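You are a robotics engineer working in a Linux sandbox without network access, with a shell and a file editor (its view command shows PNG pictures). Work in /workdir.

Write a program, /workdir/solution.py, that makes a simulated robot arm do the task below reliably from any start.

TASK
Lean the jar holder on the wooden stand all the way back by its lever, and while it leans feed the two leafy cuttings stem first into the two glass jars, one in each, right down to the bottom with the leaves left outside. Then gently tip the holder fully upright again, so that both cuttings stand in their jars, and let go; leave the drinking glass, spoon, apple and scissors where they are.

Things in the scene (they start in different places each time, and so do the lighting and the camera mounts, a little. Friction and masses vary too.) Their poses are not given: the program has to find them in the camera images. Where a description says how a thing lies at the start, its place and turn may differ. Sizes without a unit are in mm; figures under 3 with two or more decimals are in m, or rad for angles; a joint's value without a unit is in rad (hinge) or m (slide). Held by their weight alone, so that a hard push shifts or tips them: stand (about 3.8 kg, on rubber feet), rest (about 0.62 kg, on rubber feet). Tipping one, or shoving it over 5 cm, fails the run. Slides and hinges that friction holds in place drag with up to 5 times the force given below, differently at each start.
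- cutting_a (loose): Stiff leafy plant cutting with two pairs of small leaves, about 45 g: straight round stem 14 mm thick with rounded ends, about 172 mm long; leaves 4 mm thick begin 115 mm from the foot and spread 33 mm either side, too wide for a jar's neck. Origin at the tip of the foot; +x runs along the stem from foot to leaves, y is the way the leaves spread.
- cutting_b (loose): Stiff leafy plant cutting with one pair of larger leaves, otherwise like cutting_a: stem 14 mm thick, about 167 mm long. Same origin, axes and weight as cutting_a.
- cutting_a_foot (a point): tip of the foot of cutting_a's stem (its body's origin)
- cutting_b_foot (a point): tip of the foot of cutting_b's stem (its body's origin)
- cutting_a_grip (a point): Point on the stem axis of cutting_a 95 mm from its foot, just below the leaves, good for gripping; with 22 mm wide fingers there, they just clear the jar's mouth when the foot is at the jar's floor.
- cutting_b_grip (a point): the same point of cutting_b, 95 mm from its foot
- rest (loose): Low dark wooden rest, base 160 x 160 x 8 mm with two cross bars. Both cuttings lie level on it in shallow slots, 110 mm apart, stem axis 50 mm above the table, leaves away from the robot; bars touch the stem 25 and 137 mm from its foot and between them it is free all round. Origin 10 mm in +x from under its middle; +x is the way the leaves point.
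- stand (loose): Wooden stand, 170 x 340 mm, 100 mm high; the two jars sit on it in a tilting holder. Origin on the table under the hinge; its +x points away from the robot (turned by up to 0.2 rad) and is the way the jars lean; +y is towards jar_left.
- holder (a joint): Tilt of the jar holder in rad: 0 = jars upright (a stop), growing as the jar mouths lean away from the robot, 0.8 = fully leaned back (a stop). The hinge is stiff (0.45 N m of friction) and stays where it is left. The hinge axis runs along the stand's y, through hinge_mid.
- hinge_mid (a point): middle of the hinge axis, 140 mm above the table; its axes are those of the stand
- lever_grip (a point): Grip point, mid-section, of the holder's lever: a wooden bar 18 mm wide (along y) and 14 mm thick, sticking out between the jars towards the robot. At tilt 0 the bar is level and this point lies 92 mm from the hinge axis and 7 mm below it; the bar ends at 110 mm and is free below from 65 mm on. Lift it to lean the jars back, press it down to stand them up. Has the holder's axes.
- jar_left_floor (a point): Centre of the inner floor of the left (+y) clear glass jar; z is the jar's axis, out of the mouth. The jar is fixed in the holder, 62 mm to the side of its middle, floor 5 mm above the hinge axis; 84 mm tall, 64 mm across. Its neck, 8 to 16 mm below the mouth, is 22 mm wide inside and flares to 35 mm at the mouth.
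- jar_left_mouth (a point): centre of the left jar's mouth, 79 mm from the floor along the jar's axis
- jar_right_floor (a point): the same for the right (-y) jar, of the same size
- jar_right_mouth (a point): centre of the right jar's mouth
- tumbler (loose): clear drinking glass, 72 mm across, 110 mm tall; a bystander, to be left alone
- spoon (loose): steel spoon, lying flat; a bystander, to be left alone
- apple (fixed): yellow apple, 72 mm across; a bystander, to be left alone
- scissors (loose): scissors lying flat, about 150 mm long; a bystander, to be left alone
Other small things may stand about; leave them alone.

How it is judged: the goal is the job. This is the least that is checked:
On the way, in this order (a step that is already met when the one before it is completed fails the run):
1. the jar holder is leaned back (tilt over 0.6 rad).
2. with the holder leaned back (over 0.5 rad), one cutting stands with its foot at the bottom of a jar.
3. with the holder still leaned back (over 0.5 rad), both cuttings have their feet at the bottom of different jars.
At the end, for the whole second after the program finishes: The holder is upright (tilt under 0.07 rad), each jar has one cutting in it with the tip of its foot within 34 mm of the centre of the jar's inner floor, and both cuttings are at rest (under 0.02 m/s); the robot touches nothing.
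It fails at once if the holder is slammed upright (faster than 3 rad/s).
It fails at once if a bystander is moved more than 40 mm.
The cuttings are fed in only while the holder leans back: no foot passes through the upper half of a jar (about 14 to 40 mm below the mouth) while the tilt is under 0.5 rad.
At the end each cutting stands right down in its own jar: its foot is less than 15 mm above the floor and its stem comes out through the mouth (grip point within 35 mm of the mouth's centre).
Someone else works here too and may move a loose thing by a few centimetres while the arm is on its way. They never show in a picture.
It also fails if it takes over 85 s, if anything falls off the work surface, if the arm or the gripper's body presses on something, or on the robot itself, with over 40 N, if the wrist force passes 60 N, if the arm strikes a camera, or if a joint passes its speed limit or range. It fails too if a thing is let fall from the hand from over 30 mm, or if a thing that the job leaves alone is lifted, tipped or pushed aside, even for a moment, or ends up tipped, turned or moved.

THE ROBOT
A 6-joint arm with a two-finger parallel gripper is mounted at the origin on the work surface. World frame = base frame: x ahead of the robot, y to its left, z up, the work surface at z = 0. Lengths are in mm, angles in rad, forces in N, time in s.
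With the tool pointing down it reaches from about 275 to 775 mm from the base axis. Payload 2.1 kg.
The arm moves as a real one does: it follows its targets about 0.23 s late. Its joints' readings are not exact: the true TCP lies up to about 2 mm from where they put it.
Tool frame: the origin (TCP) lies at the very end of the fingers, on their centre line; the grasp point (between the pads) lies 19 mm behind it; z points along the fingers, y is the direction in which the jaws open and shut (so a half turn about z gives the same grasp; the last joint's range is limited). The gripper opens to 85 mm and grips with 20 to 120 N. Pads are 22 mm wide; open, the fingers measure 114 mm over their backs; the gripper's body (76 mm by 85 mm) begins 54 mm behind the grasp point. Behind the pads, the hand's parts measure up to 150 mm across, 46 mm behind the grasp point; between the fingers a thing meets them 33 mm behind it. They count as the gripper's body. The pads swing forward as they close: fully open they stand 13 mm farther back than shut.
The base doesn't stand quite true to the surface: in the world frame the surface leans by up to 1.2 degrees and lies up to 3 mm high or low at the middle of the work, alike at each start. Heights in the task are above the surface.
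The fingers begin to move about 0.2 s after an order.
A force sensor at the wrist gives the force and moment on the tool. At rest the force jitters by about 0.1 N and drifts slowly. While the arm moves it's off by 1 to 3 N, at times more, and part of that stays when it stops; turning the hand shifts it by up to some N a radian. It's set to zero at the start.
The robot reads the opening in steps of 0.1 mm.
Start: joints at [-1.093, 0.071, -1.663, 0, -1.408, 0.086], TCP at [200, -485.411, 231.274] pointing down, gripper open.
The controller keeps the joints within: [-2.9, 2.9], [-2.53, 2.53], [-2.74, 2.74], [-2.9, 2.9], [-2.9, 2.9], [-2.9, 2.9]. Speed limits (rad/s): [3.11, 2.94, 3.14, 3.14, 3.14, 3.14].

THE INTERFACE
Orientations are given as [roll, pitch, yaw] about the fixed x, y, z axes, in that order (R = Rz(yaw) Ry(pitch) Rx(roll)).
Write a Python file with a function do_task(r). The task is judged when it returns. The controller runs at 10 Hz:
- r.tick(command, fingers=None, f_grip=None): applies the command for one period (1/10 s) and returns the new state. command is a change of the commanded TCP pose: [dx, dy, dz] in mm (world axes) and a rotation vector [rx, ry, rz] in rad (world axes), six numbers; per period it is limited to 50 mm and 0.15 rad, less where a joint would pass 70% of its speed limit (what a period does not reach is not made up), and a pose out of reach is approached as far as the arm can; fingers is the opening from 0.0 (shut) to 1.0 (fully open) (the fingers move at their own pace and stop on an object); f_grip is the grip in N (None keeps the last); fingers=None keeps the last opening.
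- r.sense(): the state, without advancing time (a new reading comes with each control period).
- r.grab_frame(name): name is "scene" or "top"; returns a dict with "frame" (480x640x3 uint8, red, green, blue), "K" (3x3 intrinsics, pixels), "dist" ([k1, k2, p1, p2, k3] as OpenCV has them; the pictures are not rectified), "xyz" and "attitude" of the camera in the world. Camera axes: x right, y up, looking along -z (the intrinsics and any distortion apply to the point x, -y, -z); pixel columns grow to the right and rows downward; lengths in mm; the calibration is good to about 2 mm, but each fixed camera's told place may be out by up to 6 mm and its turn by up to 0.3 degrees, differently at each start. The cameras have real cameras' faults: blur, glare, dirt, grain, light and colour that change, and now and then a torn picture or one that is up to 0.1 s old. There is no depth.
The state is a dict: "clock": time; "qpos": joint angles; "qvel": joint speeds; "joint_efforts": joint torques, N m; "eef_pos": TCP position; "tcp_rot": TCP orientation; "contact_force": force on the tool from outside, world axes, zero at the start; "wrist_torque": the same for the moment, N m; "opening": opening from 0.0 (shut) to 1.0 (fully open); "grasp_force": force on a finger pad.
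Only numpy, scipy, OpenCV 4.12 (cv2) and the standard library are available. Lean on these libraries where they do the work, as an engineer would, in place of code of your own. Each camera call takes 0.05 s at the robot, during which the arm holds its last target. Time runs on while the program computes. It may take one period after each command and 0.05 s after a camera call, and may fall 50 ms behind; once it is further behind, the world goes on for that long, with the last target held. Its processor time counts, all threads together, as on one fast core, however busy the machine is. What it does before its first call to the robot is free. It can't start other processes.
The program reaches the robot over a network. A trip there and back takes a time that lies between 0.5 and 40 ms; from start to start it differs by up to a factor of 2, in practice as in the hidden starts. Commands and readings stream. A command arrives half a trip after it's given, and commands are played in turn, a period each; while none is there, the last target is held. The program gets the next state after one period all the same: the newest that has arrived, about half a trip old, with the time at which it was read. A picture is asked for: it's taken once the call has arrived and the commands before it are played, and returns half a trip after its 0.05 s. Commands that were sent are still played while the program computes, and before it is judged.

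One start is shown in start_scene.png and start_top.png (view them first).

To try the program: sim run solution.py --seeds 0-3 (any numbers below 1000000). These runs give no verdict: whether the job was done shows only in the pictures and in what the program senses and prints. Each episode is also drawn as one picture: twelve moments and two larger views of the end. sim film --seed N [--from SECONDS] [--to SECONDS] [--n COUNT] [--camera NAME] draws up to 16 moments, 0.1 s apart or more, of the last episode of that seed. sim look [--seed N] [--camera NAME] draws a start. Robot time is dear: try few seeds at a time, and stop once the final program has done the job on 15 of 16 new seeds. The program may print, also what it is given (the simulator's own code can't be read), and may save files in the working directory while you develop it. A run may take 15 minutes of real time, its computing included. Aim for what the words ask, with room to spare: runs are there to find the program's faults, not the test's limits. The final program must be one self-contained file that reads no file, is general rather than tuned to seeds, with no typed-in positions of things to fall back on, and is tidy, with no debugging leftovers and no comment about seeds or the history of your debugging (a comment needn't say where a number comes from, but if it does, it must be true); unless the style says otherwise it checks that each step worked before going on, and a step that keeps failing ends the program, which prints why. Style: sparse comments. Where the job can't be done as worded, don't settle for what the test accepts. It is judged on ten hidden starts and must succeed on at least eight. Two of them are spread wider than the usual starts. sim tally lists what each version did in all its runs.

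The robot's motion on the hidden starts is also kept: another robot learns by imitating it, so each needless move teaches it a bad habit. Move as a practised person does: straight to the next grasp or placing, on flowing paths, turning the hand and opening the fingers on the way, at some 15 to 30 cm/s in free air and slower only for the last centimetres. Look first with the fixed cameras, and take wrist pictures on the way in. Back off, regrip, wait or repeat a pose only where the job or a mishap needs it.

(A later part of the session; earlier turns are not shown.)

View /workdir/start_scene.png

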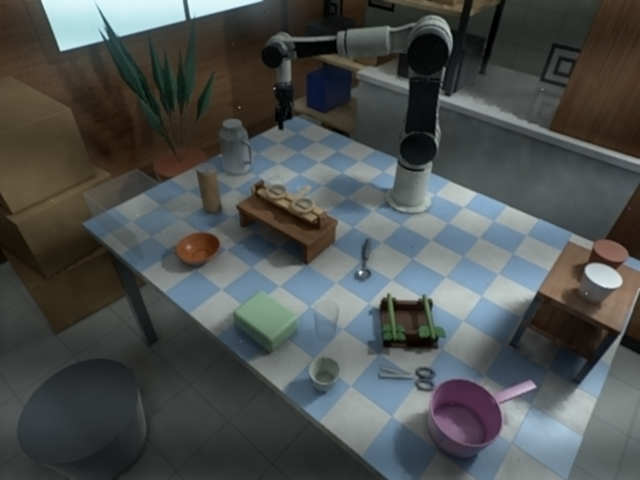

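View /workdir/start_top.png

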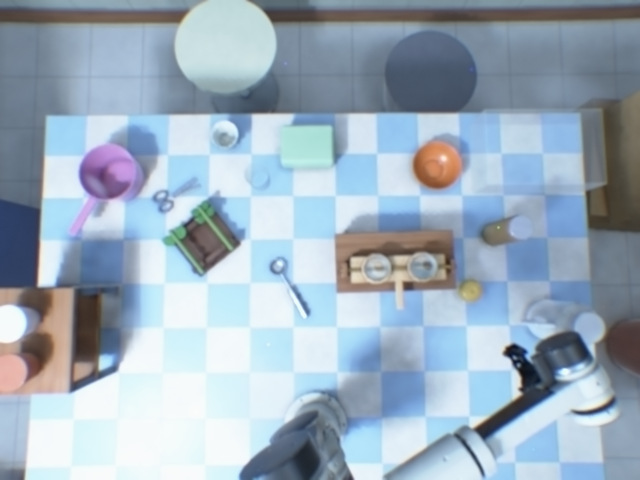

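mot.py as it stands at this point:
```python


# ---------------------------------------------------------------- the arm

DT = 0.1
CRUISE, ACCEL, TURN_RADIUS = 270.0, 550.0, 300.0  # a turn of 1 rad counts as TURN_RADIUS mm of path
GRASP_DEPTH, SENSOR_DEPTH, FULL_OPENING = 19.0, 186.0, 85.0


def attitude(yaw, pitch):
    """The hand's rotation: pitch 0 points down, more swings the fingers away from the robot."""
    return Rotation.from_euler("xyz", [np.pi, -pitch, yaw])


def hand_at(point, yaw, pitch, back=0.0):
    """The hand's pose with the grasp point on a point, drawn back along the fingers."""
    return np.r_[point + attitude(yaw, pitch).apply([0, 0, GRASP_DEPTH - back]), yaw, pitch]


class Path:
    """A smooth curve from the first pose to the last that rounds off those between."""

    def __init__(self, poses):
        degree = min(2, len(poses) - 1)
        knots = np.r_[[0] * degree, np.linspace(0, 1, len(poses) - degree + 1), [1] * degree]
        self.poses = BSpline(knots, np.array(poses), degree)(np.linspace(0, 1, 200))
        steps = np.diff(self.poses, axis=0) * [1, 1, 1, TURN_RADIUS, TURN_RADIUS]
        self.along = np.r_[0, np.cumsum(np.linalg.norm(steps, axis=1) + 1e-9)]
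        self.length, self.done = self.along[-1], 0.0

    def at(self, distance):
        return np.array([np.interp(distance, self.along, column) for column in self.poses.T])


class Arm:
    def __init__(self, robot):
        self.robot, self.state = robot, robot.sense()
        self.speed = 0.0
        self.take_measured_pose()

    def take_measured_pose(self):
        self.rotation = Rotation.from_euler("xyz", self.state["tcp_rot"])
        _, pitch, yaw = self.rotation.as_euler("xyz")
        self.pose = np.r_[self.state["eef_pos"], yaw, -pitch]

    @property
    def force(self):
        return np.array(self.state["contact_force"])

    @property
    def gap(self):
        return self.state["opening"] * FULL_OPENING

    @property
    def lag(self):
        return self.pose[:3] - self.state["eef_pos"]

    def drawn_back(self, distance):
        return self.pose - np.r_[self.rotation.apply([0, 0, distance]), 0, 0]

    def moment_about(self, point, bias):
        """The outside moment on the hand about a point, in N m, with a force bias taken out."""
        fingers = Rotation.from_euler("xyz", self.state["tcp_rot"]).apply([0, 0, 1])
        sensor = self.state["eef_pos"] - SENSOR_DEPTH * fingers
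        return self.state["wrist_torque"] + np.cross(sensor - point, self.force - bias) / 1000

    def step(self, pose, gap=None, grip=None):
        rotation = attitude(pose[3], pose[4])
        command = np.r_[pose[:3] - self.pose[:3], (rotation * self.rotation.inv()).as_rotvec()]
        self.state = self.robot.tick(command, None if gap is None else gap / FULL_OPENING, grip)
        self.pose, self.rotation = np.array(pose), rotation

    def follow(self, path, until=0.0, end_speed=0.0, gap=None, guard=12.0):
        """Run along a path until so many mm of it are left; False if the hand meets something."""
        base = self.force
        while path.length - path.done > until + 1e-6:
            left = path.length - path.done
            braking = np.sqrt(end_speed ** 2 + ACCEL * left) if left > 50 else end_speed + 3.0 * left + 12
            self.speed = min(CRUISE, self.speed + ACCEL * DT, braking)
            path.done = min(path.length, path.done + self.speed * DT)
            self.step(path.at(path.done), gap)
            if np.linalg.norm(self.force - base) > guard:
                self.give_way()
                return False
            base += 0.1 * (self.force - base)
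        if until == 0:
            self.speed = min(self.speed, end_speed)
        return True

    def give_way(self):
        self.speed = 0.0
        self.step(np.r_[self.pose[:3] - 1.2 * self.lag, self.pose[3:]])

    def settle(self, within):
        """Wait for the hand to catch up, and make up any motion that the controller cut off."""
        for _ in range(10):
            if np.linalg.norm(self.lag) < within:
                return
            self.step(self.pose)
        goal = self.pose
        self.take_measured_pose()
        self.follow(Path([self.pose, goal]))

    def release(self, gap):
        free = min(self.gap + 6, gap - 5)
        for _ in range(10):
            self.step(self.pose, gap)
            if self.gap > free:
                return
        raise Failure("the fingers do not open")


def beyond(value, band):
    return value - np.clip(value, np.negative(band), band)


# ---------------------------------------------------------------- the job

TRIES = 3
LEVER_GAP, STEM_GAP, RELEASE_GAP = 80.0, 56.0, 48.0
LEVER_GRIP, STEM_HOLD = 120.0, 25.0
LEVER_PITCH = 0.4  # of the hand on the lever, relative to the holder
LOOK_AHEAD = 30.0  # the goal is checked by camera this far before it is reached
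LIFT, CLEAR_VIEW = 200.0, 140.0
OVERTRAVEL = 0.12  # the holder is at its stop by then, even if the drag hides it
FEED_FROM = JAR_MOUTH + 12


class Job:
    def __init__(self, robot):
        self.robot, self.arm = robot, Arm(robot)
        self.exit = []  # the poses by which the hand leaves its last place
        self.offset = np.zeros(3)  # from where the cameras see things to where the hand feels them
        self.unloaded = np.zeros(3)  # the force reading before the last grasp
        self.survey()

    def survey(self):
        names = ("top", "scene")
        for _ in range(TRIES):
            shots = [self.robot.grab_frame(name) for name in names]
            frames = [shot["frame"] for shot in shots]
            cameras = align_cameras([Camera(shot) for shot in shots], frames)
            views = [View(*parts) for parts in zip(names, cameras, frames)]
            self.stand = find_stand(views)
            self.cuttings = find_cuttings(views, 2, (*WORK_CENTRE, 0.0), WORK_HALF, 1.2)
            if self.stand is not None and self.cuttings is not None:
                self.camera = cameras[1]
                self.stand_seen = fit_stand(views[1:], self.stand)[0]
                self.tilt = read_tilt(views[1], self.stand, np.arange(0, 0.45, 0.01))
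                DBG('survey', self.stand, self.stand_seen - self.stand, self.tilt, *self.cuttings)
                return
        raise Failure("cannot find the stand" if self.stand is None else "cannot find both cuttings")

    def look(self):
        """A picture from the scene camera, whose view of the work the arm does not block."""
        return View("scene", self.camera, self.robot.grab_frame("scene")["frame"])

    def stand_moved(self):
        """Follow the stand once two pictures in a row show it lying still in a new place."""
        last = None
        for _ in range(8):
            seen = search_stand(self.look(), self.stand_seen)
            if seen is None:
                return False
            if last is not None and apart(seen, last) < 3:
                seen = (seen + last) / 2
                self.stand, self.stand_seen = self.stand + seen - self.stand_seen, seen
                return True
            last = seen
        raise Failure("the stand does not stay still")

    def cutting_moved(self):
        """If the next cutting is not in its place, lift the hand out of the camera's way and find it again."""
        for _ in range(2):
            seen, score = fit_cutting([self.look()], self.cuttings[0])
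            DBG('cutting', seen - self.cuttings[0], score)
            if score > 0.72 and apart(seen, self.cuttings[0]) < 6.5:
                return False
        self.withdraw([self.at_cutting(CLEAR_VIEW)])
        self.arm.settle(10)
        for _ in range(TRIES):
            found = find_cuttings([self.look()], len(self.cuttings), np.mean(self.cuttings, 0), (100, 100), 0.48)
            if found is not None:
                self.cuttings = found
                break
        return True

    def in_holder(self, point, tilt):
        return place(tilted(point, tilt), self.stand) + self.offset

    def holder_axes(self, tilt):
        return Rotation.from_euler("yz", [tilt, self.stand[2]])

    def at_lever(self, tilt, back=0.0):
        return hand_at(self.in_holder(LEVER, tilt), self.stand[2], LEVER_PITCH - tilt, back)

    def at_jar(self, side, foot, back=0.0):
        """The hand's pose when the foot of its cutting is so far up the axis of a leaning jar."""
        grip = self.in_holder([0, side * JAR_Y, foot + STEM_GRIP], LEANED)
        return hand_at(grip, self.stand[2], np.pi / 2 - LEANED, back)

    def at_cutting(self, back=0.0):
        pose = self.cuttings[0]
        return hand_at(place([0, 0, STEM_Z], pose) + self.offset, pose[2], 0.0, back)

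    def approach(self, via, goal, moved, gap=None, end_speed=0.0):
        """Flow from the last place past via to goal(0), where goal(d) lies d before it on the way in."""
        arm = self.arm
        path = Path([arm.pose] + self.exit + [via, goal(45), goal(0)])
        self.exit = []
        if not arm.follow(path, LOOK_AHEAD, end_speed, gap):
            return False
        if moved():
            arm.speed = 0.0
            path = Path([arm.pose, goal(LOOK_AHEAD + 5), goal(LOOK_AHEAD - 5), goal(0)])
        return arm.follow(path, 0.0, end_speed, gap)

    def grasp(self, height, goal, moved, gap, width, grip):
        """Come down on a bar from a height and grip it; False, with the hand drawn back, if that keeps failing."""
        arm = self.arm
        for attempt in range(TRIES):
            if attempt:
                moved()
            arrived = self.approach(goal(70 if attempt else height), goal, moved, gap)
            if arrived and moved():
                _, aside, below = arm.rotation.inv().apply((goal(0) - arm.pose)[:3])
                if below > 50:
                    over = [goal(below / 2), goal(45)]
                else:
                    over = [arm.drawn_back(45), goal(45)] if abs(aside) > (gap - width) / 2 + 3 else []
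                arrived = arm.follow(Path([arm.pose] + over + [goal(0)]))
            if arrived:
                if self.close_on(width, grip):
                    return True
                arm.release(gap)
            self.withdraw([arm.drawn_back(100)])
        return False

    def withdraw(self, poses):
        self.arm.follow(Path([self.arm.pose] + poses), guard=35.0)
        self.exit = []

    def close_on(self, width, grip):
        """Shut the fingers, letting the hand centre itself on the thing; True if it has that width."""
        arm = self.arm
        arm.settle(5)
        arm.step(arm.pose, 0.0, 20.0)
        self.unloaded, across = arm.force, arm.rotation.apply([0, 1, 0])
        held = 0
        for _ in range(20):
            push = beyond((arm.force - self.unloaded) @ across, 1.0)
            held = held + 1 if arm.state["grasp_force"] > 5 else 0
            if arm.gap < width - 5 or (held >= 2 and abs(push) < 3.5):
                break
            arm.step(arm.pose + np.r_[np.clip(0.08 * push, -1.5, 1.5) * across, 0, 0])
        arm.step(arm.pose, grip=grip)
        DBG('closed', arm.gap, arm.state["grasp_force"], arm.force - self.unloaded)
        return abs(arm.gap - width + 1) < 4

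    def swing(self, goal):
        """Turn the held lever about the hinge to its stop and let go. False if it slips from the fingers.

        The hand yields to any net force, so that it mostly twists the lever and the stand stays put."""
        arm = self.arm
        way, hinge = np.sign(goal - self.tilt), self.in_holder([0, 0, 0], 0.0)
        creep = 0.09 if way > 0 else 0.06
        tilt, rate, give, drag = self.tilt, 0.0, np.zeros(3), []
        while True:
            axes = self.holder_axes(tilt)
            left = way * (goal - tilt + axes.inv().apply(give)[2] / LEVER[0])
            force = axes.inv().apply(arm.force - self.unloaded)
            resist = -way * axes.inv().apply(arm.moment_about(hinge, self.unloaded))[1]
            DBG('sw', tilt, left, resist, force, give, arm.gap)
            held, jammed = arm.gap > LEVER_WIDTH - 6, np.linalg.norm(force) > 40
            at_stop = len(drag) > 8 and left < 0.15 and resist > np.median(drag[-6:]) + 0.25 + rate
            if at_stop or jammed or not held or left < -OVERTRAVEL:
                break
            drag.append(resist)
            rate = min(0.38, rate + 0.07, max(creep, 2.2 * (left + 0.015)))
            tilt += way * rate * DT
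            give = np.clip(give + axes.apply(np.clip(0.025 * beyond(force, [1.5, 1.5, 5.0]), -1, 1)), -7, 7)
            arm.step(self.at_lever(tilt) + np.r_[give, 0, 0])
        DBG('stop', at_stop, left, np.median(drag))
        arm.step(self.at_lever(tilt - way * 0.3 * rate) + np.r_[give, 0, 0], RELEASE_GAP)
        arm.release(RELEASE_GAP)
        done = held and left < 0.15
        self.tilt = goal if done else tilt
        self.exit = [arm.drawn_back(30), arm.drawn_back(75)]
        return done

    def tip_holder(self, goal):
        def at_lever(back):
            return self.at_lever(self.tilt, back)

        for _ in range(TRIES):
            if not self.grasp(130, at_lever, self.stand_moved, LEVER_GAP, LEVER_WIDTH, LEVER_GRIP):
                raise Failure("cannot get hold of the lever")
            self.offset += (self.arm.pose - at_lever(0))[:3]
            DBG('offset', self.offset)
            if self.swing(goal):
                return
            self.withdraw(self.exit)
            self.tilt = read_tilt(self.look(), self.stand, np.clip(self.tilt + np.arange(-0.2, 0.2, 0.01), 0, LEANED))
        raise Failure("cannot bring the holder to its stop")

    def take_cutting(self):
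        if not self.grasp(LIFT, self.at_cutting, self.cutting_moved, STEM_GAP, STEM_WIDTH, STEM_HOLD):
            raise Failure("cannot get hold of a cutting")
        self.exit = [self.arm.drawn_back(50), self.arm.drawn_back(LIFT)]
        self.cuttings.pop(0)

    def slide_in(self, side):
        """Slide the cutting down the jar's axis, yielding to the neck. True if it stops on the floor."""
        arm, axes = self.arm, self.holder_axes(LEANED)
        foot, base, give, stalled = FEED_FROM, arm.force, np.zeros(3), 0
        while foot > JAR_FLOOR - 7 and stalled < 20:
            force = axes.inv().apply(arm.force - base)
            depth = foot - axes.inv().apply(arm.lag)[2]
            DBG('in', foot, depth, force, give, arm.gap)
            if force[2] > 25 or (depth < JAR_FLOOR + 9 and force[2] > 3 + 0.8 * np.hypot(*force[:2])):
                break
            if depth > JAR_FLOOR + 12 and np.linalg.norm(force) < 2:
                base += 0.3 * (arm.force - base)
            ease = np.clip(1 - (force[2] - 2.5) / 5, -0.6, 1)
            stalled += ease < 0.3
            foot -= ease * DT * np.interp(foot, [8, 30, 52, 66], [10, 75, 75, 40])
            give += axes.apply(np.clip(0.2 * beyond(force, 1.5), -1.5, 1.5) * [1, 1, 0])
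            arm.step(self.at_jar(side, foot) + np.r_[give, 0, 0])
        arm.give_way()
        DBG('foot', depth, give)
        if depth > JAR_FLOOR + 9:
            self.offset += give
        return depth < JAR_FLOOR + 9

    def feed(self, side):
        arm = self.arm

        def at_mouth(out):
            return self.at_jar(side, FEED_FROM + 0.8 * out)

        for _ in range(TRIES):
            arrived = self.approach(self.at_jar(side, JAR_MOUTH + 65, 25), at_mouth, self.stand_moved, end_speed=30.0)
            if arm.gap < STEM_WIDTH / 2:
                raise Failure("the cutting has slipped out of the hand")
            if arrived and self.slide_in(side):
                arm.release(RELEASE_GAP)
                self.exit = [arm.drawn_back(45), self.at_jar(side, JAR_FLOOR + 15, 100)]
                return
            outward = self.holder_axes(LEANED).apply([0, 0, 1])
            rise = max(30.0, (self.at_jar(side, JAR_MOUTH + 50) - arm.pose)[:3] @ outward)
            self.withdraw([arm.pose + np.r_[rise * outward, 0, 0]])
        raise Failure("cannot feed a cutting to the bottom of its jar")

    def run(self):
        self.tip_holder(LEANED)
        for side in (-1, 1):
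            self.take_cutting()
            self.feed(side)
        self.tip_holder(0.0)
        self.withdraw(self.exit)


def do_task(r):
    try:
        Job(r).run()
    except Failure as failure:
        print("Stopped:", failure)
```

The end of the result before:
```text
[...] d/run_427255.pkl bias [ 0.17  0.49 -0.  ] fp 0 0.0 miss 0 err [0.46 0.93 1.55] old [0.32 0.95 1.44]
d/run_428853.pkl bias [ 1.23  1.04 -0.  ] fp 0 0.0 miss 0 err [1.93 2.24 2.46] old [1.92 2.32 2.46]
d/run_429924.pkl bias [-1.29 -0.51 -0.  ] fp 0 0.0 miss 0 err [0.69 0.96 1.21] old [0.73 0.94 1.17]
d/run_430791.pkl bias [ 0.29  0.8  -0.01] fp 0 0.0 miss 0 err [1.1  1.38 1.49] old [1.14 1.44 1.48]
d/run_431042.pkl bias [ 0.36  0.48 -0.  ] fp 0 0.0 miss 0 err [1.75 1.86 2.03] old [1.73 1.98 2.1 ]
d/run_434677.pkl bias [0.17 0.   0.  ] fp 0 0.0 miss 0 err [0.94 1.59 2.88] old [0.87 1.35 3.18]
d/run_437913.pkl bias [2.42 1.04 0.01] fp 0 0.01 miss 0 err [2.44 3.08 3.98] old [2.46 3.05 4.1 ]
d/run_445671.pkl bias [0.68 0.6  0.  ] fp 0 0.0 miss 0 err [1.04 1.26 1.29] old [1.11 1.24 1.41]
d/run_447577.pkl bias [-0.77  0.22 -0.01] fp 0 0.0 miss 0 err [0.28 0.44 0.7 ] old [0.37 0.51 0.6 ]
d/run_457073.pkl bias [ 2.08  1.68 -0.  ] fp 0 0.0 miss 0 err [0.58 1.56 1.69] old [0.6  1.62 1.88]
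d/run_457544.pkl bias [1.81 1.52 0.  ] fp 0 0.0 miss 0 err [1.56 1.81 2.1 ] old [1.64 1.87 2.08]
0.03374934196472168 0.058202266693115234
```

```bash
cd /workdir; python3 - <<'E'
s=open('mot.py').read()
a=s.index('    def stand_moved');b=s.index('    def cutting_moved')
s=s[:a]+'''    def stand_moved(self):
        """Follow the stand if several pictures in a row show it in a new place, waiting until it lies still."""
        seen = []
        while len(seen) < 2 or (apart(*seen[-2:]) > 3 and len(seen) < 8):
            seen.append(search_stand(self.look(), self.stand_seen))
            if seen[-1] is None:
                return False
        shift = np.mean(seen[-2:], 0) - self.stand_seen
        self.stand, self.stand_seen = self.stand + shift, self.stand_seen + shift
        return True

'''+s[b:]
open('mot.py','w').write(s)
E
cat vis.py mot.py | grep -v 'DBG(' > solution.py; awk 'length>120' solution.py; cat solution.py
```

```text
"""Lean the jar holder back, feed a cutting into each jar, and stand the holder up again.

Lengths are in mm. A thing's pose is (x, y, yaw); the hand's is (x, y, z, yaw, pitch).
"""
import copy

import cv2
import numpy as np
from scipy import ndimage
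from scipy.interpolate import BSpline
from scipy.optimize import least_squares
from scipy.spatial.transform import Rotation

cv2.setNumThreads(1)

SURFACE_Z0, SURFACE_SLOPE = -3.6, 0.0064  # the work surface in the base frame: z = z0 + slope * x
HINGE_Z, LEANED = 140.0, 0.8
LEVER = np.array([-92.0, 0.0, -7.0])
LEVER_WIDTH = 18.0
JAR_Y, JAR_FLOOR, JAR_MOUTH = 62.0, 5.0, 84.0
STEM_Z, STEM_WIDTH, STEM_GRIP = 50.0, 14.0, 96.0
WORK_CENTRE, WORK_HALF = (500.0, 0.0), (300.0, 560.0)


class Failure(Exception):
    pass


def place(points, pose):
    """World coordinates of points fixed in a thing that stands on the surface."""
    points, pose = np.asarray(points), np.asarray(pose)
    x, y, z = points[..., 0], points[..., 1], points[..., 2]
    c, s = np.cos(pose[..., 2]), np.sin(pose[..., 2])
    wx, wy = pose[..., 0] + c * x - s * y, pose[..., 1] + s * x + c * y
    return np.stack([wx - SURFACE_SLOPE * z, wy, z + SURFACE_Z0 + SURFACE_SLOPE * wx], -1)


def tilted(points, tilt):
    """Stand coordinates of points fixed in the holder."""
    return Rotation.from_euler("y", tilt).apply(points) + [0, 0, HINGE_Z]


def apart(a, b):
    """Distance between two things' poses, their turn included."""
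    return np.linalg.norm((a - b) * [1, 1, 40])


def plane(centre, half, step, z):
    x, y = np.mgrid[-half[0]:half[0] + 1e-6:step, -half[1]:half[1] + 1e-6:step]
    return place(np.stack([x, y, np.full_like(x, z)], -1), [centre[0], centre[1], 0.0])


# ---------------------------------------------------------------- cameras

class Camera:
    def __init__(self, shot):
        self.K, self.dist = np.array(shot["K"], float), np.array(shot["dist"], float)
        self.origin = np.array(shot["xyz"], float)
        self.axes = Rotation.from_euler("xyz", shot["attitude"]).as_matrix() * [1, -1, -1]

    def nudged(self, change):
        other = copy.copy(self)
        other.origin = self.origin + change[:3]
        other.axes = Rotation.from_rotvec(change[3:] / 1000).as_matrix() @ self.axes
        return other

    def project(self, points):
        # As cv2.projectPoints, whose Jacobians make it too slow for the searches here.
        p = (points.reshape(-1, 3) - self.origin) @ self.axes
        x, y = p[:, 0] / p[:, 2], p[:, 1] / p[:, 2]
        k1, k2, p1, p2, k3 = self.dist
        r2 = x * x + y * y
        gain = 1 + r2 * (k1 + r2 * (k2 + r2 * k3)) + 2 * (p1 * y + p2 * x)
        u = self.K[0, 0] * (x * gain + p2 * r2) + self.K[0, 2]
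        v = self.K[1, 1] * (y * gain + p1 * r2) + self.K[1, 2]
        return np.stack([u, v], -1).reshape(points.shape[:-1] + (2,))

    def onto_table(self, pixels):
        rays = cv2.undistortPoints(pixels[:, None], self.K, self.dist)[:, 0]
        rays = np.c_[rays, np.ones(len(rays))] @ self.axes.T
        return self.origin[:2] - rays[:, :2] * self.origin[2] / rays[:, 2:]

    def sample(self, image, points):
        pixels = self.project(points).astype(np.float32)
        return cv2.remap(image, pixels, None, cv2.INTER_LINEAR, borderMode=cv2.BORDER_REPLICATE)


def chequer_corners(camera, frame):
    grid = plane((400, 0), (550, 800), 5, 0)
    red = cv2.GaussianBlur(frame[..., 0].astype(np.float32), (0, 0), 0.8)
    flat = cv2.blur(camera.sample(np.log(red + 8), grid), (5, 5))
    a, b, c, d = (np.roll(flat, shift, (0, 1)) for shift in ((4, 4), (-4, -4), (4, -4), (-4, 4)))
    saddle = cv2.GaussianBlur(abs(a + b - c - d) / 2 - 1.5 * (abs(a - b) + abs(c - d)), (0, 0), 1)
    pixels = camera.project(grid[(saddle == ndimage.maximum_filter(saddle, 15)) & (saddle > 0.03)])
    pixels = pixels[((pixels > 8) & (pixels < np.array(red.shape[::-1]) - 9)).all(1)].astype(np.float32)
    if len(pixels) == 0:
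        return pixels
    stop = (cv2.TERM_CRITERIA_EPS + cv2.TERM_CRITERIA_COUNT, 30, 0.005)
    return cv2.cornerSubPix(red, pixels.reshape(-1, 1, 2), (5, 5), (-1, -1), stop)[:, 0]


def align_cameras(cameras, frames):
    """Bundle-adjust the told camera poses on the table's chequer, of unknown pitch and place."""
    pixels = [chequer_corners(c, f) for c, f in zip(cameras, frames)]
    if min(map(len, pixels)) < 12:
        return cameras
    spots = [c.onto_table(p) - WORK_CENTRE for c, p in zip(cameras, pixels)]
    pitches = np.arange(80, 200, 0.25)
    waves = np.exp(2j * np.pi * np.vstack(spots) / pitches[:, None, None]).mean(1)
    best = abs(waves).argmax(0)
    pitch = pitches[best]
    phase = np.angle(waves[best, [0, 1]]) / (2 * np.pi) * pitch
    cells = [np.round((s - phase) / pitch) for s in spots]
    good = [abs(s - phase - c * pitch).max(1) < 20 for s, c in zip(spots, cells)]
    if min(g.sum() for g in good) < 12:
        return cameras

    def residuals(x):
        out = [x[:12] / np.tile([3.5, 3.5, 3.5, 2.5, 2.5, 2.5], 2)]
        for k, camera in enumerate(cameras):
            corners = np.pad(cells[k][good[k]] * x[12:14], ((0, 0), (0, 1)))
            seen = camera.nudged(x[6 * k:6 * k + 6]).project(place(corners, x[14:] * [1, 1, 1e-3]))
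            miss = (seen - pixels[k][good[k]]).ravel() / 0.3
            out.append(miss / (1 + miss * miss / 4) ** 0.35)
        return np.concatenate(out)

    x = least_squares(residuals, np.r_[np.zeros(12), pitch, phase + WORK_CENTRE, 0], method="lm", ftol=1e-4).x
    return [camera.nudged(x[6 * k:6 * k + 6]) for k, camera in enumerate(cameras)]


class View:
    """A picture, balanced on the table's white and split into the cues that the models use."""

    def __init__(self, name, camera, frame):
        self.name, self.camera = name, camera
        rgb = cv2.GaussianBlur(frame.astype(np.float32), (0, 0), 0.6)
        table = camera.sample(rgb, plane(WORK_CENTRE, (300, 450), 20, 0)).reshape(-1, 3)
        r, g, b = (plain / np.float32(white) for plain, white in zip(cv2.split(rgb), np.percentile(table, 80, 0)))
        self.light = (0.3 * r + 0.59 * g + 0.11 * b) ** 2
        self.green = g - (r + b) / 2
        self.wood = np.clip((r - b) / (r + b + 0.1), -0.02, 0.1)


# ---------------------------------------------------------------- finding things

def match(view, cue, shape, z, centre, half, yaws, step, reach):
    """Correlate a flat shape with a cue, rectified at height z, and return its best pose."""
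    n = int(reach / step)
    grid = plane(centre, np.add(half, n * step), step, z)
    flat = view.camera.sample(cue, grid)
    u, v = np.mgrid[-n:n + 1, -n:n + 1] * step
    scores = []
    for yaw in yaws:
        c, s = np.cos(yaw), np.sin(yaw)
        template = cv2.GaussianBlur(shape(c * u + s * v, c * v - s * u).astype(np.float32), (0, 0), 4.5 / step)
        scores.append(cv2.matchTemplate(flat, template, cv2.TM_CCOEFF_NORMED))
    k, i, j = np.unravel_index(np.argmax(scores), np.shape(scores))
    return np.r_[grid[i + n, j + n, :2], yaws[k]]


def climb(score, pose, step, levels, span=1):
    """Maximise a vectorised score over ever finer grids of poses."""
    ticks = np.arange(-span, span + 1)
    moves = np.stack(np.meshgrid(ticks, ticks, ticks), -1).reshape(-1, 3) * step
    for _ in range(levels):
        values = score((pose + moves)[:, None])
        pose, moves = pose + moves[values.argmax()], moves * 0.6
    return pose, values.max()


def cutting_shape(x, y, kind):
    """Greenness of a cutting seen from above, about its grip point."""
    length, leaves = ((172, ((129.5, 19, 13, 15), (157.5, 18, 13, 14))), (167, ((138.5, 22, 21, 18),)))[kind]
    x = x + STEM_GRIP
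    shape = 0.8 * (np.hypot(x - np.clip(x, 7, length - 7), y) < STEM_WIDTH / 2)
    for cx, cy, rx, ry in leaves:
        shape[np.hypot((x - cx) / rx, (abs(y) - cy) / ry) < 1] = 1
    return shape


def cutting_model(kind):
    x, y = np.mgrid[-115:96.0, -48:49.0]
    shape = cv2.GaussianBlur(cutting_shape(x, y, kind), (0, 0), 4.5)
    keep = (x % 4 == 0) & (y % 4 == 0) & ((abs(y) <= 24) | (x > 5))
    weights = shape[keep] - shape[keep].mean()
    return np.c_[x[keep], y[keep], np.full(keep.sum(), STEM_Z)], weights / np.linalg.norm(weights)


CUTTING_MODELS = [cutting_model(0), cutting_model(1)]


def fit_cutting(views, pose):
    def fit(points, weights):
        def score(poses):
            seen = np.array([view.camera.sample(view.green, place(points, poses)) for view in views])
            seen -= seen.mean(-1, keepdims=True)
            return (seen @ weights / (np.linalg.norm(seen, axis=-1) + 1e-6)).mean(0)
        return climb(score, pose, np.array([3, 3, 0.05]), 6)

    return max((fit(*model) for model in CUTTING_MODELS), key=lambda result: result[1])


def find_cuttings(views, count, around, half, turn):
    """The poses of the one or two cuttings on the rest, the right-hand one first, searched for about a pose."""
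    slots = (-55, 55) if count == 2 else (0,)

    def shape(x, y):
        return sum(cutting_shape(x, y - slot, kind) for slot in slots for kind in (0, 1))

    yaws = around[2] + np.arange(-turn, turn + 0.01, 0.08)
    middle = match(views[0], views[0].green, shape, STEM_Z, around, half, yaws, 5, 125)
    fits = [fit_cutting(views, np.r_[place([0, slot, 0], middle)[:2], middle[2]]) for slot in slots]
    return [pose for pose, _ in fits] if min(score for _, score in fits) > 0.72 else None


def edge_points(edges, spacing):
    rows = np.array([np.r_[p, normal, sign] for a, b, normal, sign in edges
                     for p in np.linspace(a, b, int(np.linalg.norm(np.subtract(a, b)) / spacing) + 2)])
    return rows[:, :3], rows[:, 3:6], rows[:, 6]


# Edges of the stand that hardly change with the tilt: two ends, the outward normal, and whether the
# inside is the brighter side (1), the darker (-1) or either (0).
TOP_OUTLINE = ([((-65, y, 100), (105, y, 100), (0, np.sign(y), 0), 0) for y in (-169.5, 169.5)]
               + [((x, -165, 100), (x, 165, 100), (np.sign(x), 0, 0), 0) for x in (-64.5, 104.5)])
TOP_HOLDER = ([((x, y, 140), (x + 24, y, 140), (0, np.sign(y), 0), 1) for y in (-130, 130) for x in (-32, 8)]
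              + [((-62, y, 145), (-40, y, 145), (0, np.sign(y), 0), 1) for y in (-9, 9)])
SCENE_OUTLINE = [((20, -168.5, 100), (100, -168.5, 100), (0, -1, 0), -1),
                 ((-63, 115, 100), (-63, 168, 100), (-1, 0, 0), -1),
                 ((-52, 166, 3), (92, 166, 3), (0, 1, 0), -1),
                 ((-59, 164, 10), (-59, 164, 74), (-1, 0, 0), -1),
                 ((99, -165, 10), (99, -165, 74), (0, -1, 0), -1)]
SCENE_CREASE = [((104, -165, 100), (104, 165, 100), (1, 0, 0), 1)]
SCENE_ARCH = [((105, -70, 84), (105, 130, 84), (0, 0, -1), 0), ((99, 146, 10), (99, 146, 74), (0, -1, 0), 0),
              ((20, -146, 3), (92, -146, 3), (0, 1, 0), 0)]
LIGHT_EDGES = {"top": edge_points(TOP_OUTLINE + TOP_HOLDER, 9), "scene": edge_points(SCENE_OUTLINE + SCENE_CREASE, 7)}
COLOUR_EDGES = {"top": edge_points(TOP_OUTLINE, 20), "scene": edge_points(SCENE_OUTLINE + SCENE_ARCH, 18)}
LEVER_EDGES = edge_points([((-108, -9, 0), (-62, -9, 0), (0, -1, 0), 0), ((-108, 9, 0), (-62, 9, 0), (0, 1, 0), 0),
                           ((-108, 9, -14), (-70, 9, -14), (0, 0, -1), 0), ((-110, -7, 0), (-110, 7, 0), (-1, 0, 0), 0),
                           ((-110, 9, -2), (-110, 9, -12), (-1, 0, 0), 0)], 4)


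def step_across(view, cue, edges, poses, width):
    inside, outside = (view.camera.sample(cue, place(edges[0] + side * edges[1], poses)) for side in (-width, width))
    return inside - outside


def outline_score(view, poses):
    """How well wood lies inside the stand's outline and none outside. Colour is blurred, so this is coarse."""
    return step_across(view, view.wood, COLOUR_EDGES[view.name], poses, 9.0).mean(-1) / 0.12


def edge_score(views, width):
    def score(poses):
        total = 0
        for view in views:
            edges = LIGHT_EDGES[view.name]
            step = step_across(view, view.light, edges, poses, width)
            step = np.where(edges[2] == 0, abs(step), edges[2] * step)
            total = total + (step / (abs(step) + 0.06)).mean(-1) + 0.25 * outline_score(view, poses)
        return total / len(views)
    return score


def fit_stand(views, pose):
    pose, _ = climb(edge_score(views, 4.0), pose, np.array([4, 4, 0.025]), 2, span=2)
    return climb(edge_score(views, 2.0), pose, np.array([2.2, 2.2, 0.012]), 6)


def find_stand(views):
    def slab(x, y):
        return ((abs(x - 20) < 85) & (abs(y) < 170)) | ((abs(x + 85) < 30) & (abs(y) < 9))

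    guess = match(views[0], views[0].wood, slab, 100, WORK_CENTRE, WORK_HALF, np.arange(-0.9, 0.91, 0.06), 8, 200)
    pose, score = fit_stand(views, guess)
    return pose if score > 0.35 else None


def search_stand(view, pose):
    """The stand's new pose if one well away from the old fits clearly better, or else None."""
    x, y, yaw = np.meshgrid(np.arange(-64, 65, 8), np.arange(-64, 65, 8), 0.07 * np.arange(-3, 4))
    moves = np.c_[x.ravel(), y.ravel(), yaw.ravel()]
    scores = outline_score(view, (pose + moves)[:, None])
    guesses = {scores.argmax(), np.where(moves[:, 2] == 0, scores, -1).argmax()}
    found, score = max((fit_stand([view], pose + moves[k]) for k in guesses),
                       key=lambda fit: fit[1] - 0.4 * abs(fit[0][2] - pose[2]))
    stay = climb(edge_score([view], 2.0), pose, np.array([1.5, 1.5, 0.008]), 2)[1]
    return found if score > max(0.3, stay + 0.04) and apart(found, pose) > 6 else None


def read_tilt(view, stand, tilts):
    """The tilt at which the lever's colour and edges best fit the scene camera's picture."""
    def sample(cue, points):
        return view.camera.sample(cue, place(np.array([tilted(points, tilt) for tilt in tilts]), stand))

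    x, y = np.mgrid[-128:-66:3.0, -24:25:3.0]
    bar = ndimage.gaussian_filter(1.0 * ((x > -112) & (abs(y) <= 10)), 1.5).ravel()
    bar -= bar.mean()
    seen = sample(view.wood, np.c_[x.ravel(), y.ravel(), np.full(x.size, -3.0)])
    seen -= seen.mean(1, keepdims=True)
    colour = seen @ bar / (np.linalg.norm(bar) * np.linalg.norm(seen, axis=1) + 1e-6)
    points, normals, _ = LEVER_EDGES
    step = abs(sample(view.light, points - 2 * normals) - sample(view.light, points + 2 * normals))
    return tilts[np.argmax(colour + 1.4 * (step / (step + 0.08)).mean(1))]


# ---------------------------------------------------------------- the arm

DT = 0.1
CRUISE, ACCEL, TURN_RADIUS = 270.0, 550.0, 300.0  # a turn of 1 rad counts as TURN_RADIUS mm of path
GRASP_DEPTH, SENSOR_DEPTH, FULL_OPENING = 19.0, 186.0, 85.0


def attitude(yaw, pitch):
    """The hand's rotation: pitch 0 points down, more swings the fingers away from the robot."""
    return Rotation.from_euler("xyz", [np.pi, -pitch, yaw])


def hand_at(point, yaw, pitch, back=0.0):
    """The hand's pose with the grasp point on a point, drawn back along the fingers."""
    return np.r_[point + attitude(yaw, pitch).apply([0, 0, GRASP_DEPTH - back]), yaw, pitch]


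class Path:
< truncated 55 characters >hat rounds off those between."""

    def __init__(self, poses):
        degree = min(2, len(poses) - 1)
        knots = np.r_[[0] * degree, np.linspace(0, 1, len(poses) - degree + 1), [1] * degree]
        self.poses = BSpline(knots, np.array(poses), degree)(np.linspace(0, 1, 200))
        steps = np.diff(self.poses, axis=0) * [1, 1, 1, TURN_RADIUS, TURN_RADIUS]
        self.along = np.r_[0, np.cumsum(np.linalg.norm(steps, axis=1) + 1e-9)]
        self.length, self.done = self.along[-1], 0.0

    def at(self, distance):
        return np.array([np.interp(distance, self.along, column) for column in self.poses.T])


class Arm:
    def __init__(self, robot):
        self.robot, self.state = robot, robot.sense()
        self.speed = 0.0
        self.take_measured_pose()

    def take_measured_pose(self):
        self.rotation = Rotation.from_euler("xyz", self.state["tcp_rot"])
        _, pitch, yaw = self.rotation.as_euler("xyz")
        self.pose = np.r_[self.state["eef_pos"], yaw, -pitch]

    @property
    def force(self):
        return np.array(self.state["contact_force"])

    @property
    def gap(self):
        return self.state["opening"] * FULL_OPENING

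    @property
    def lag(self):
        return self.pose[:3] - self.state["eef_pos"]

    def drawn_back(self, distance):
        return self.pose - np.r_[self.rotation.apply([0, 0, distance]), 0, 0]

    def moment_about(self, point, bias):
        """The outside moment on the hand about a point, in N m, with a force bias taken out."""
        fingers = Rotation.from_euler("xyz", self.state["tcp_rot"]).apply([0, 0, 1])
        sensor = self.state["eef_pos"] - SENSOR_DEPTH * fingers
        return self.state["wrist_torque"] + np.cross(sensor - point, self.force - bias) / 1000

    def step(self, pose, gap=None, grip=None):
        rotation = attitude(pose[3], pose[4])
        command = np.r_[pose[:3] - self.pose[:3], (rotation * self.rotation.inv()).as_rotvec()]
        self.state = self.robot.tick(command, None if gap is None else gap / FULL_OPENING, grip)
        self.pose, self.rotation = np.array(pose), rotation

    def follow(self, path, until=0.0, end_speed=0.0, gap=None, guard=12.0):
        """Run along a path until so many mm of it are left; False if the hand meets something."""
        base = self.force
        while path.length - path.done > until + 1e-6:
            left = path.length - path.done
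            braking = np.sqrt(end_speed ** 2 + ACCEL * left) if left > 50 else end_speed + 3.0 * left + 12
            self.speed = min(CRUISE, self.speed + ACCEL * DT, braking)
            path.done = min(path.length, path.done + self.speed * DT)
            self.step(path.at(path.done), gap)
            if np.linalg.norm(self.force - base) > guard:
                self.give_way()
                return False
            base += 0.1 * (self.force - base)
        if until == 0:
            self.speed = min(self.speed, end_speed)
        return True

    def give_way(self):
        self.speed = 0.0
        self.step(np.r_[self.pose[:3] - 1.2 * self.lag, self.pose[3:]])

    def settle(self, within):
        """Wait for the hand to catch up, and make up any motion that the controller cut off."""
        for _ in range(10):
            if np.linalg.norm(self.lag) < within:
                return
            self.step(self.pose)
        goal = self.pose
        self.take_measured_pose()
        self.follow(Path([self.pose, goal]))

    def release(self, gap):
        free = min(self.gap + 6, gap - 5)
        for _ in range(10):
            self.step(self.pose, gap)
            if self.gap > free:
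                return
        raise Failure("the fingers do not open")


def beyond(value, band):
    return value - np.clip(value, np.negative(band), band)


# ---------------------------------------------------------------- the job

TRIES = 3
LEVER_GAP, STEM_GAP, RELEASE_GAP = 80.0, 56.0, 48.0
LEVER_GRIP, STEM_HOLD = 120.0, 25.0
LEVER_PITCH = 0.4  # of the hand on the lever, relative to the holder
LOOK_AHEAD = 30.0  # the goal is checked by camera this far before it is reached
LIFT, CLEAR_VIEW = 200.0, 140.0
OVERTRAVEL = 0.12  # the holder is at its stop by then, even if the drag hides it
FEED_FROM = JAR_MOUTH + 12


class Job:
    def __init__(self, robot):
        self.robot, self.arm = robot, Arm(robot)
        self.exit = []  # the poses by which the hand leaves its last place
        self.offset = np.zeros(3)  # from where the cameras see things to where the hand feels them
        self.unloaded = np.zeros(3)  # the force reading before the last grasp
        self.survey()

    def survey(self):
        names = ("top", "scene")
        for _ in range(TRIES):
            shots = [self.robot.grab_frame(name) for name in names]
            frames = [shot["frame"] for shot in shots]
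            cameras = align_cameras([Camera(shot) for shot in shots], frames)
            views = [View(*parts) for parts in zip(names, cameras, frames)]
            self.stand = find_stand(views)
            self.cuttings = find_cuttings(views, 2, (*WORK_CENTRE, 0.0), WORK_HALF, 1.2)
            if self.stand is not None and self.cuttings is not None:
                self.camera = cameras[1]
                self.stand_seen = fit_stand(views[1:], self.stand)[0]
                self.tilt = read_tilt(views[1], self.stand, np.arange(0, 0.45, 0.01))
                return
        raise Failure("cannot find the stand" if self.stand is None else "cannot find both cuttings")

    def look(self):
        """A picture from the scene camera, whose view of the work the arm does not block."""
        return View("scene", self.camera, self.robot.grab_frame("scene")["frame"])

    def stand_moved(self):
        """Follow the stand if several pictures in a row show it in a new place, waiting until it lies still."""
        seen = []
        while len(seen) < 2 or (apart(*seen[-2:]) > 3 and len(seen) < 8):
            seen.append(search_stand(self.look(), self.stand_seen))
            if seen[-1] is None:
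                return False
        shift = np.mean(seen[-2:], 0) - self.stand_seen
        self.stand, self.stand_seen = self.stand + shift, self.stand_seen + shift
        return True

    def cutting_moved(self):
        """If the next cutting is not in its place, lift the hand out of the camera's way and find it again."""
        for _ in range(2):
            seen, score = fit_cutting([self.look()], self.cuttings[0])
            if score > 0.72 and apart(seen, self.cuttings[0]) < 6.5:
                return False
        self.withdraw([self.at_cutting(CLEAR_VIEW)])
        self.arm.settle(10)
        for _ in range(TRIES):
            found = find_cuttings([self.look()], len(self.cuttings), np.mean(self.cuttings, 0), (100, 100), 0.48)
            if found is not None:
                self.cuttings = found
                break
        return True

    def in_holder(self, point, tilt):
        return place(tilted(point, tilt), self.stand) + self.offset

    def holder_axes(self, tilt):
        return Rotation.from_euler("yz", [tilt, self.stand[2]])

    def at_lever(self, tilt, back=0.0):
        return hand_at(self.in_holder(LEVER, tilt), self.stand[2], LEVER_PITCH - tilt, back)

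    def at_jar(self, side, foot, back=0.0):
        """The hand's pose when the foot of its cutting is so far up the axis of a leaning jar."""
        grip = self.in_holder([0, side * JAR_Y, foot + STEM_GRIP], LEANED)
        return hand_at(grip, self.stand[2], np.pi / 2 - LEANED, back)

    def at_cutting(self, back=0.0):
        pose = self.cuttings[0]
        return hand_at(place([0, 0, STEM_Z], pose) + self.offset, pose[2], 0.0, back)

    def approach(self, via, goal, moved, gap=None, end_speed=0.0):
        """Flow from the last place past via to goal(0), where goal(d) lies d before it on the way in."""
        arm = self.arm
        path = Path([arm.pose] + self.exit + [via, goal(45), goal(0)])
        self.exit = []
        if not arm.follow(path, LOOK_AHEAD, end_speed, gap):
            return False
        if moved():
            arm.speed = 0.0
            path = Path([arm.pose, goal(LOOK_AHEAD + 5), goal(LOOK_AHEAD - 5), goal(0)])
        return arm.follow(path, 0.0, end_speed, gap)

    def grasp(self, height, goal, moved, gap, width, grip):
        """Come down on a bar from a height and grip it; False, with the hand drawn back, if that keeps failing."""
        arm = self.arm
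        for attempt in range(TRIES):
            if attempt:
                moved()
            arrived = self.approach(goal(70 if attempt else height), goal, moved, gap)
            if arrived and moved():
                _, aside, below = arm.rotation.inv().apply((goal(0) - arm.pose)[:3])
                if below > 50:
                    over = [goal(below / 2), goal(45)]
                else:
                    over = [arm.drawn_back(45), goal(45)] if abs(aside) > (gap - width) / 2 + 3 else []
                arrived = arm.follow(Path([arm.pose] + over + [goal(0)]))
            if arrived:
                if self.close_on(width, grip):
                    return True
                arm.release(gap)
            self.withdraw([arm.drawn_back(100)])
        return False

    def withdraw(self, poses):
        self.arm.follow(Path([self.arm.pose] + poses), guard=35.0)
        self.exit = []

    def close_on(self, width, grip):
        """Shut the fingers, letting the hand centre itself on the thing; True if it has that width."""
        arm = self.arm
        arm.settle(5)
        arm.step(arm.pose, 0.0, 20.0)
        self.unloaded, across = arm.force, arm.rotation.apply([0, 1, 0])
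        held = 0
        for _ in range(20):
            push = beyond((arm.force - self.unloaded) @ across, 1.0)
            held = held + 1 if arm.state["grasp_force"] > 5 else 0
            if arm.gap < width - 5 or (held >= 2 and abs(push) < 3.5):
                break
            arm.step(arm.pose + np.r_[np.clip(0.08 * push, -1.5, 1.5) * across, 0, 0])
        arm.step(arm.pose, grip=grip)
        return abs(arm.gap - width + 1) < 4

    def swing(self, goal):
        """Turn the held lever about the hinge to its stop and let go. False if it slips from the fingers.

        The hand yields to any net force, so that it mostly twists the lever and the stand stays put."""
        arm = self.arm
        way, hinge = np.sign(goal - self.tilt), self.in_holder([0, 0, 0], 0.0)
        creep = 0.09 if way > 0 else 0.06
        tilt, rate, give, drag = self.tilt, 0.0, np.zeros(3), []
        while True:
            axes = self.holder_axes(tilt)
            left = way * (goal - tilt + axes.inv().apply(give)[2] / LEVER[0])
            force = axes.inv().apply(arm.force - self.unloaded)
            resist = -way * axes.inv().apply(arm.moment_about(hinge, self.unloaded))[1]
            held, jammed = arm.gap > LEVER_WIDTH - 6, np.linalg.norm(force) > 40
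            at_stop = len(drag) > 8 and left < 0.15 and resist > np.median(drag[-6:]) + 0.25 + rate
            if at_stop or jammed or not held or left < -OVERTRAVEL:
                break
            drag.append(resist)
            rate = min(0.38, rate + 0.07, max(creep, 2.2 * (left + 0.015)))
            tilt += way * rate * DT
            give = np.clip(give + axes.apply(np.clip(0.025 * beyond(force, [1.5, 1.5, 5.0]), -1, 1)), -7, 7)
            arm.step(self.at_lever(tilt) + np.r_[give, 0, 0])
        arm.step(self.at_lever(tilt - way * 0.3 * rate) + np.r_[give, 0, 0], RELEASE_GAP)
        arm.release(RELEASE_GAP)
        done = held and left < 0.15
        self.tilt = goal if done else tilt
        self.exit = [arm.drawn_back(30), arm.drawn_back(75)]
        return done

    def tip_holder(self, goal):
        def at_lever(back):
            return self.at_lever(self.tilt, back)

        for _ in range(TRIES):
            if not self.grasp(130, at_lever, self.stand_moved, LEVER_GAP, LEVER_WIDTH, LEVER_GRIP):
                raise Failure("cannot get hold of the lever")
            self.offset += (self.arm.pose - at_lever(0))[:3]
            if self.swing(goal):
                return
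            self.withdraw(self.exit)
            self.tilt = read_tilt(self.look(), self.stand, np.clip(self.tilt + np.arange(-0.2, 0.2, 0.01), 0, LEANED))
        raise Failure("cannot bring the holder to its stop")

    def take_cutting(self):
        if not self.grasp(LIFT, self.at_cutting, self.cutting_moved, STEM_GAP, STEM_WIDTH, STEM_HOLD):
            raise Failure("cannot get hold of a cutting")
        self.exit = [self.arm.drawn_back(50), self.arm.drawn_back(LIFT)]
        self.cuttings.pop(0)

    def slide_in(self, side):
        """Slide the cutting down the jar's axis, yielding to the neck. True if it stops on the floor."""
        arm, axes = self.arm, self.holder_axes(LEANED)
        foot, base, give, stalled = FEED_FROM, arm.force, np.zeros(3), 0
        while foot > JAR_FLOOR - 7 and stalled < 20:
            force = axes.inv().apply(arm.force - base)
            depth = foot - axes.inv().apply(arm.lag)[2]
            if force[2] > 25 or (depth < JAR_FLOOR + 9 and force[2] > 3 + 0.8 * np.hypot(*force[:2])):
                break
            if depth > JAR_FLOOR + 12 and np.linalg.norm(force) < 2:
                base += 0.3 * (arm.force - base)
            ease = np.clip(1 - (force[2] - 2.5) / 5, -0.6, 1)
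            stalled += ease < 0.3
            foot -= ease * DT * np.interp(foot, [8, 30, 52, 66], [10, 75, 75, 40])
            give += axes.apply(np.clip(0.2 * beyond(force, 1.5), -1.5, 1.5) * [1, 1, 0])
            arm.step(self.at_jar(side, foot) + np.r_[give, 0, 0])
        arm.give_way()
        if depth > JAR_FLOOR + 9:
            self.offset += give
        return depth < JAR_FLOOR + 9

    def feed(self, side):
        arm = self.arm

        def at_mouth(out):
            return self.at_jar(side, FEED_FROM + 0.8 * out)

        for _ in range(TRIES):
            arrived = self.approach(self.at_jar(side, JAR_MOUTH + 65, 25), at_mouth, self.stand_moved, end_speed=30.0)
            if arm.gap < STEM_WIDTH / 2:
                raise Failure("the cutting has slipped out of the hand")
            if arrived and self.slide_in(side):
                arm.release(RELEASE_GAP)
                self.exit = [arm.drawn_back(45), self.at_jar(side, JAR_FLOOR + 15, 100)]
                return
            outward = self.holder_axes(LEANED).apply([0, 0, 1])
            rise = max(30.0, (self.at_jar(side, JAR_MOUTH + 50) - arm.pose)[:3] @ outward)
            self.withdraw([arm.pose + np.r_[rise * outward, 0, 0]])
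        raise Failure("cannot feed a cutting to the bottom of its jar")

    def run(self):
        self.tip_holder(LEANED)
        for side in (-1, 1):
            self.take_cutting()
            self.feed(side)
        self.tip_holder(0.0)
        self.withdraw(self.exit)


def do_task(r):
    try:
        Job(r).run()
    except Failure as failure:
        print("Stopped:", failure)
```

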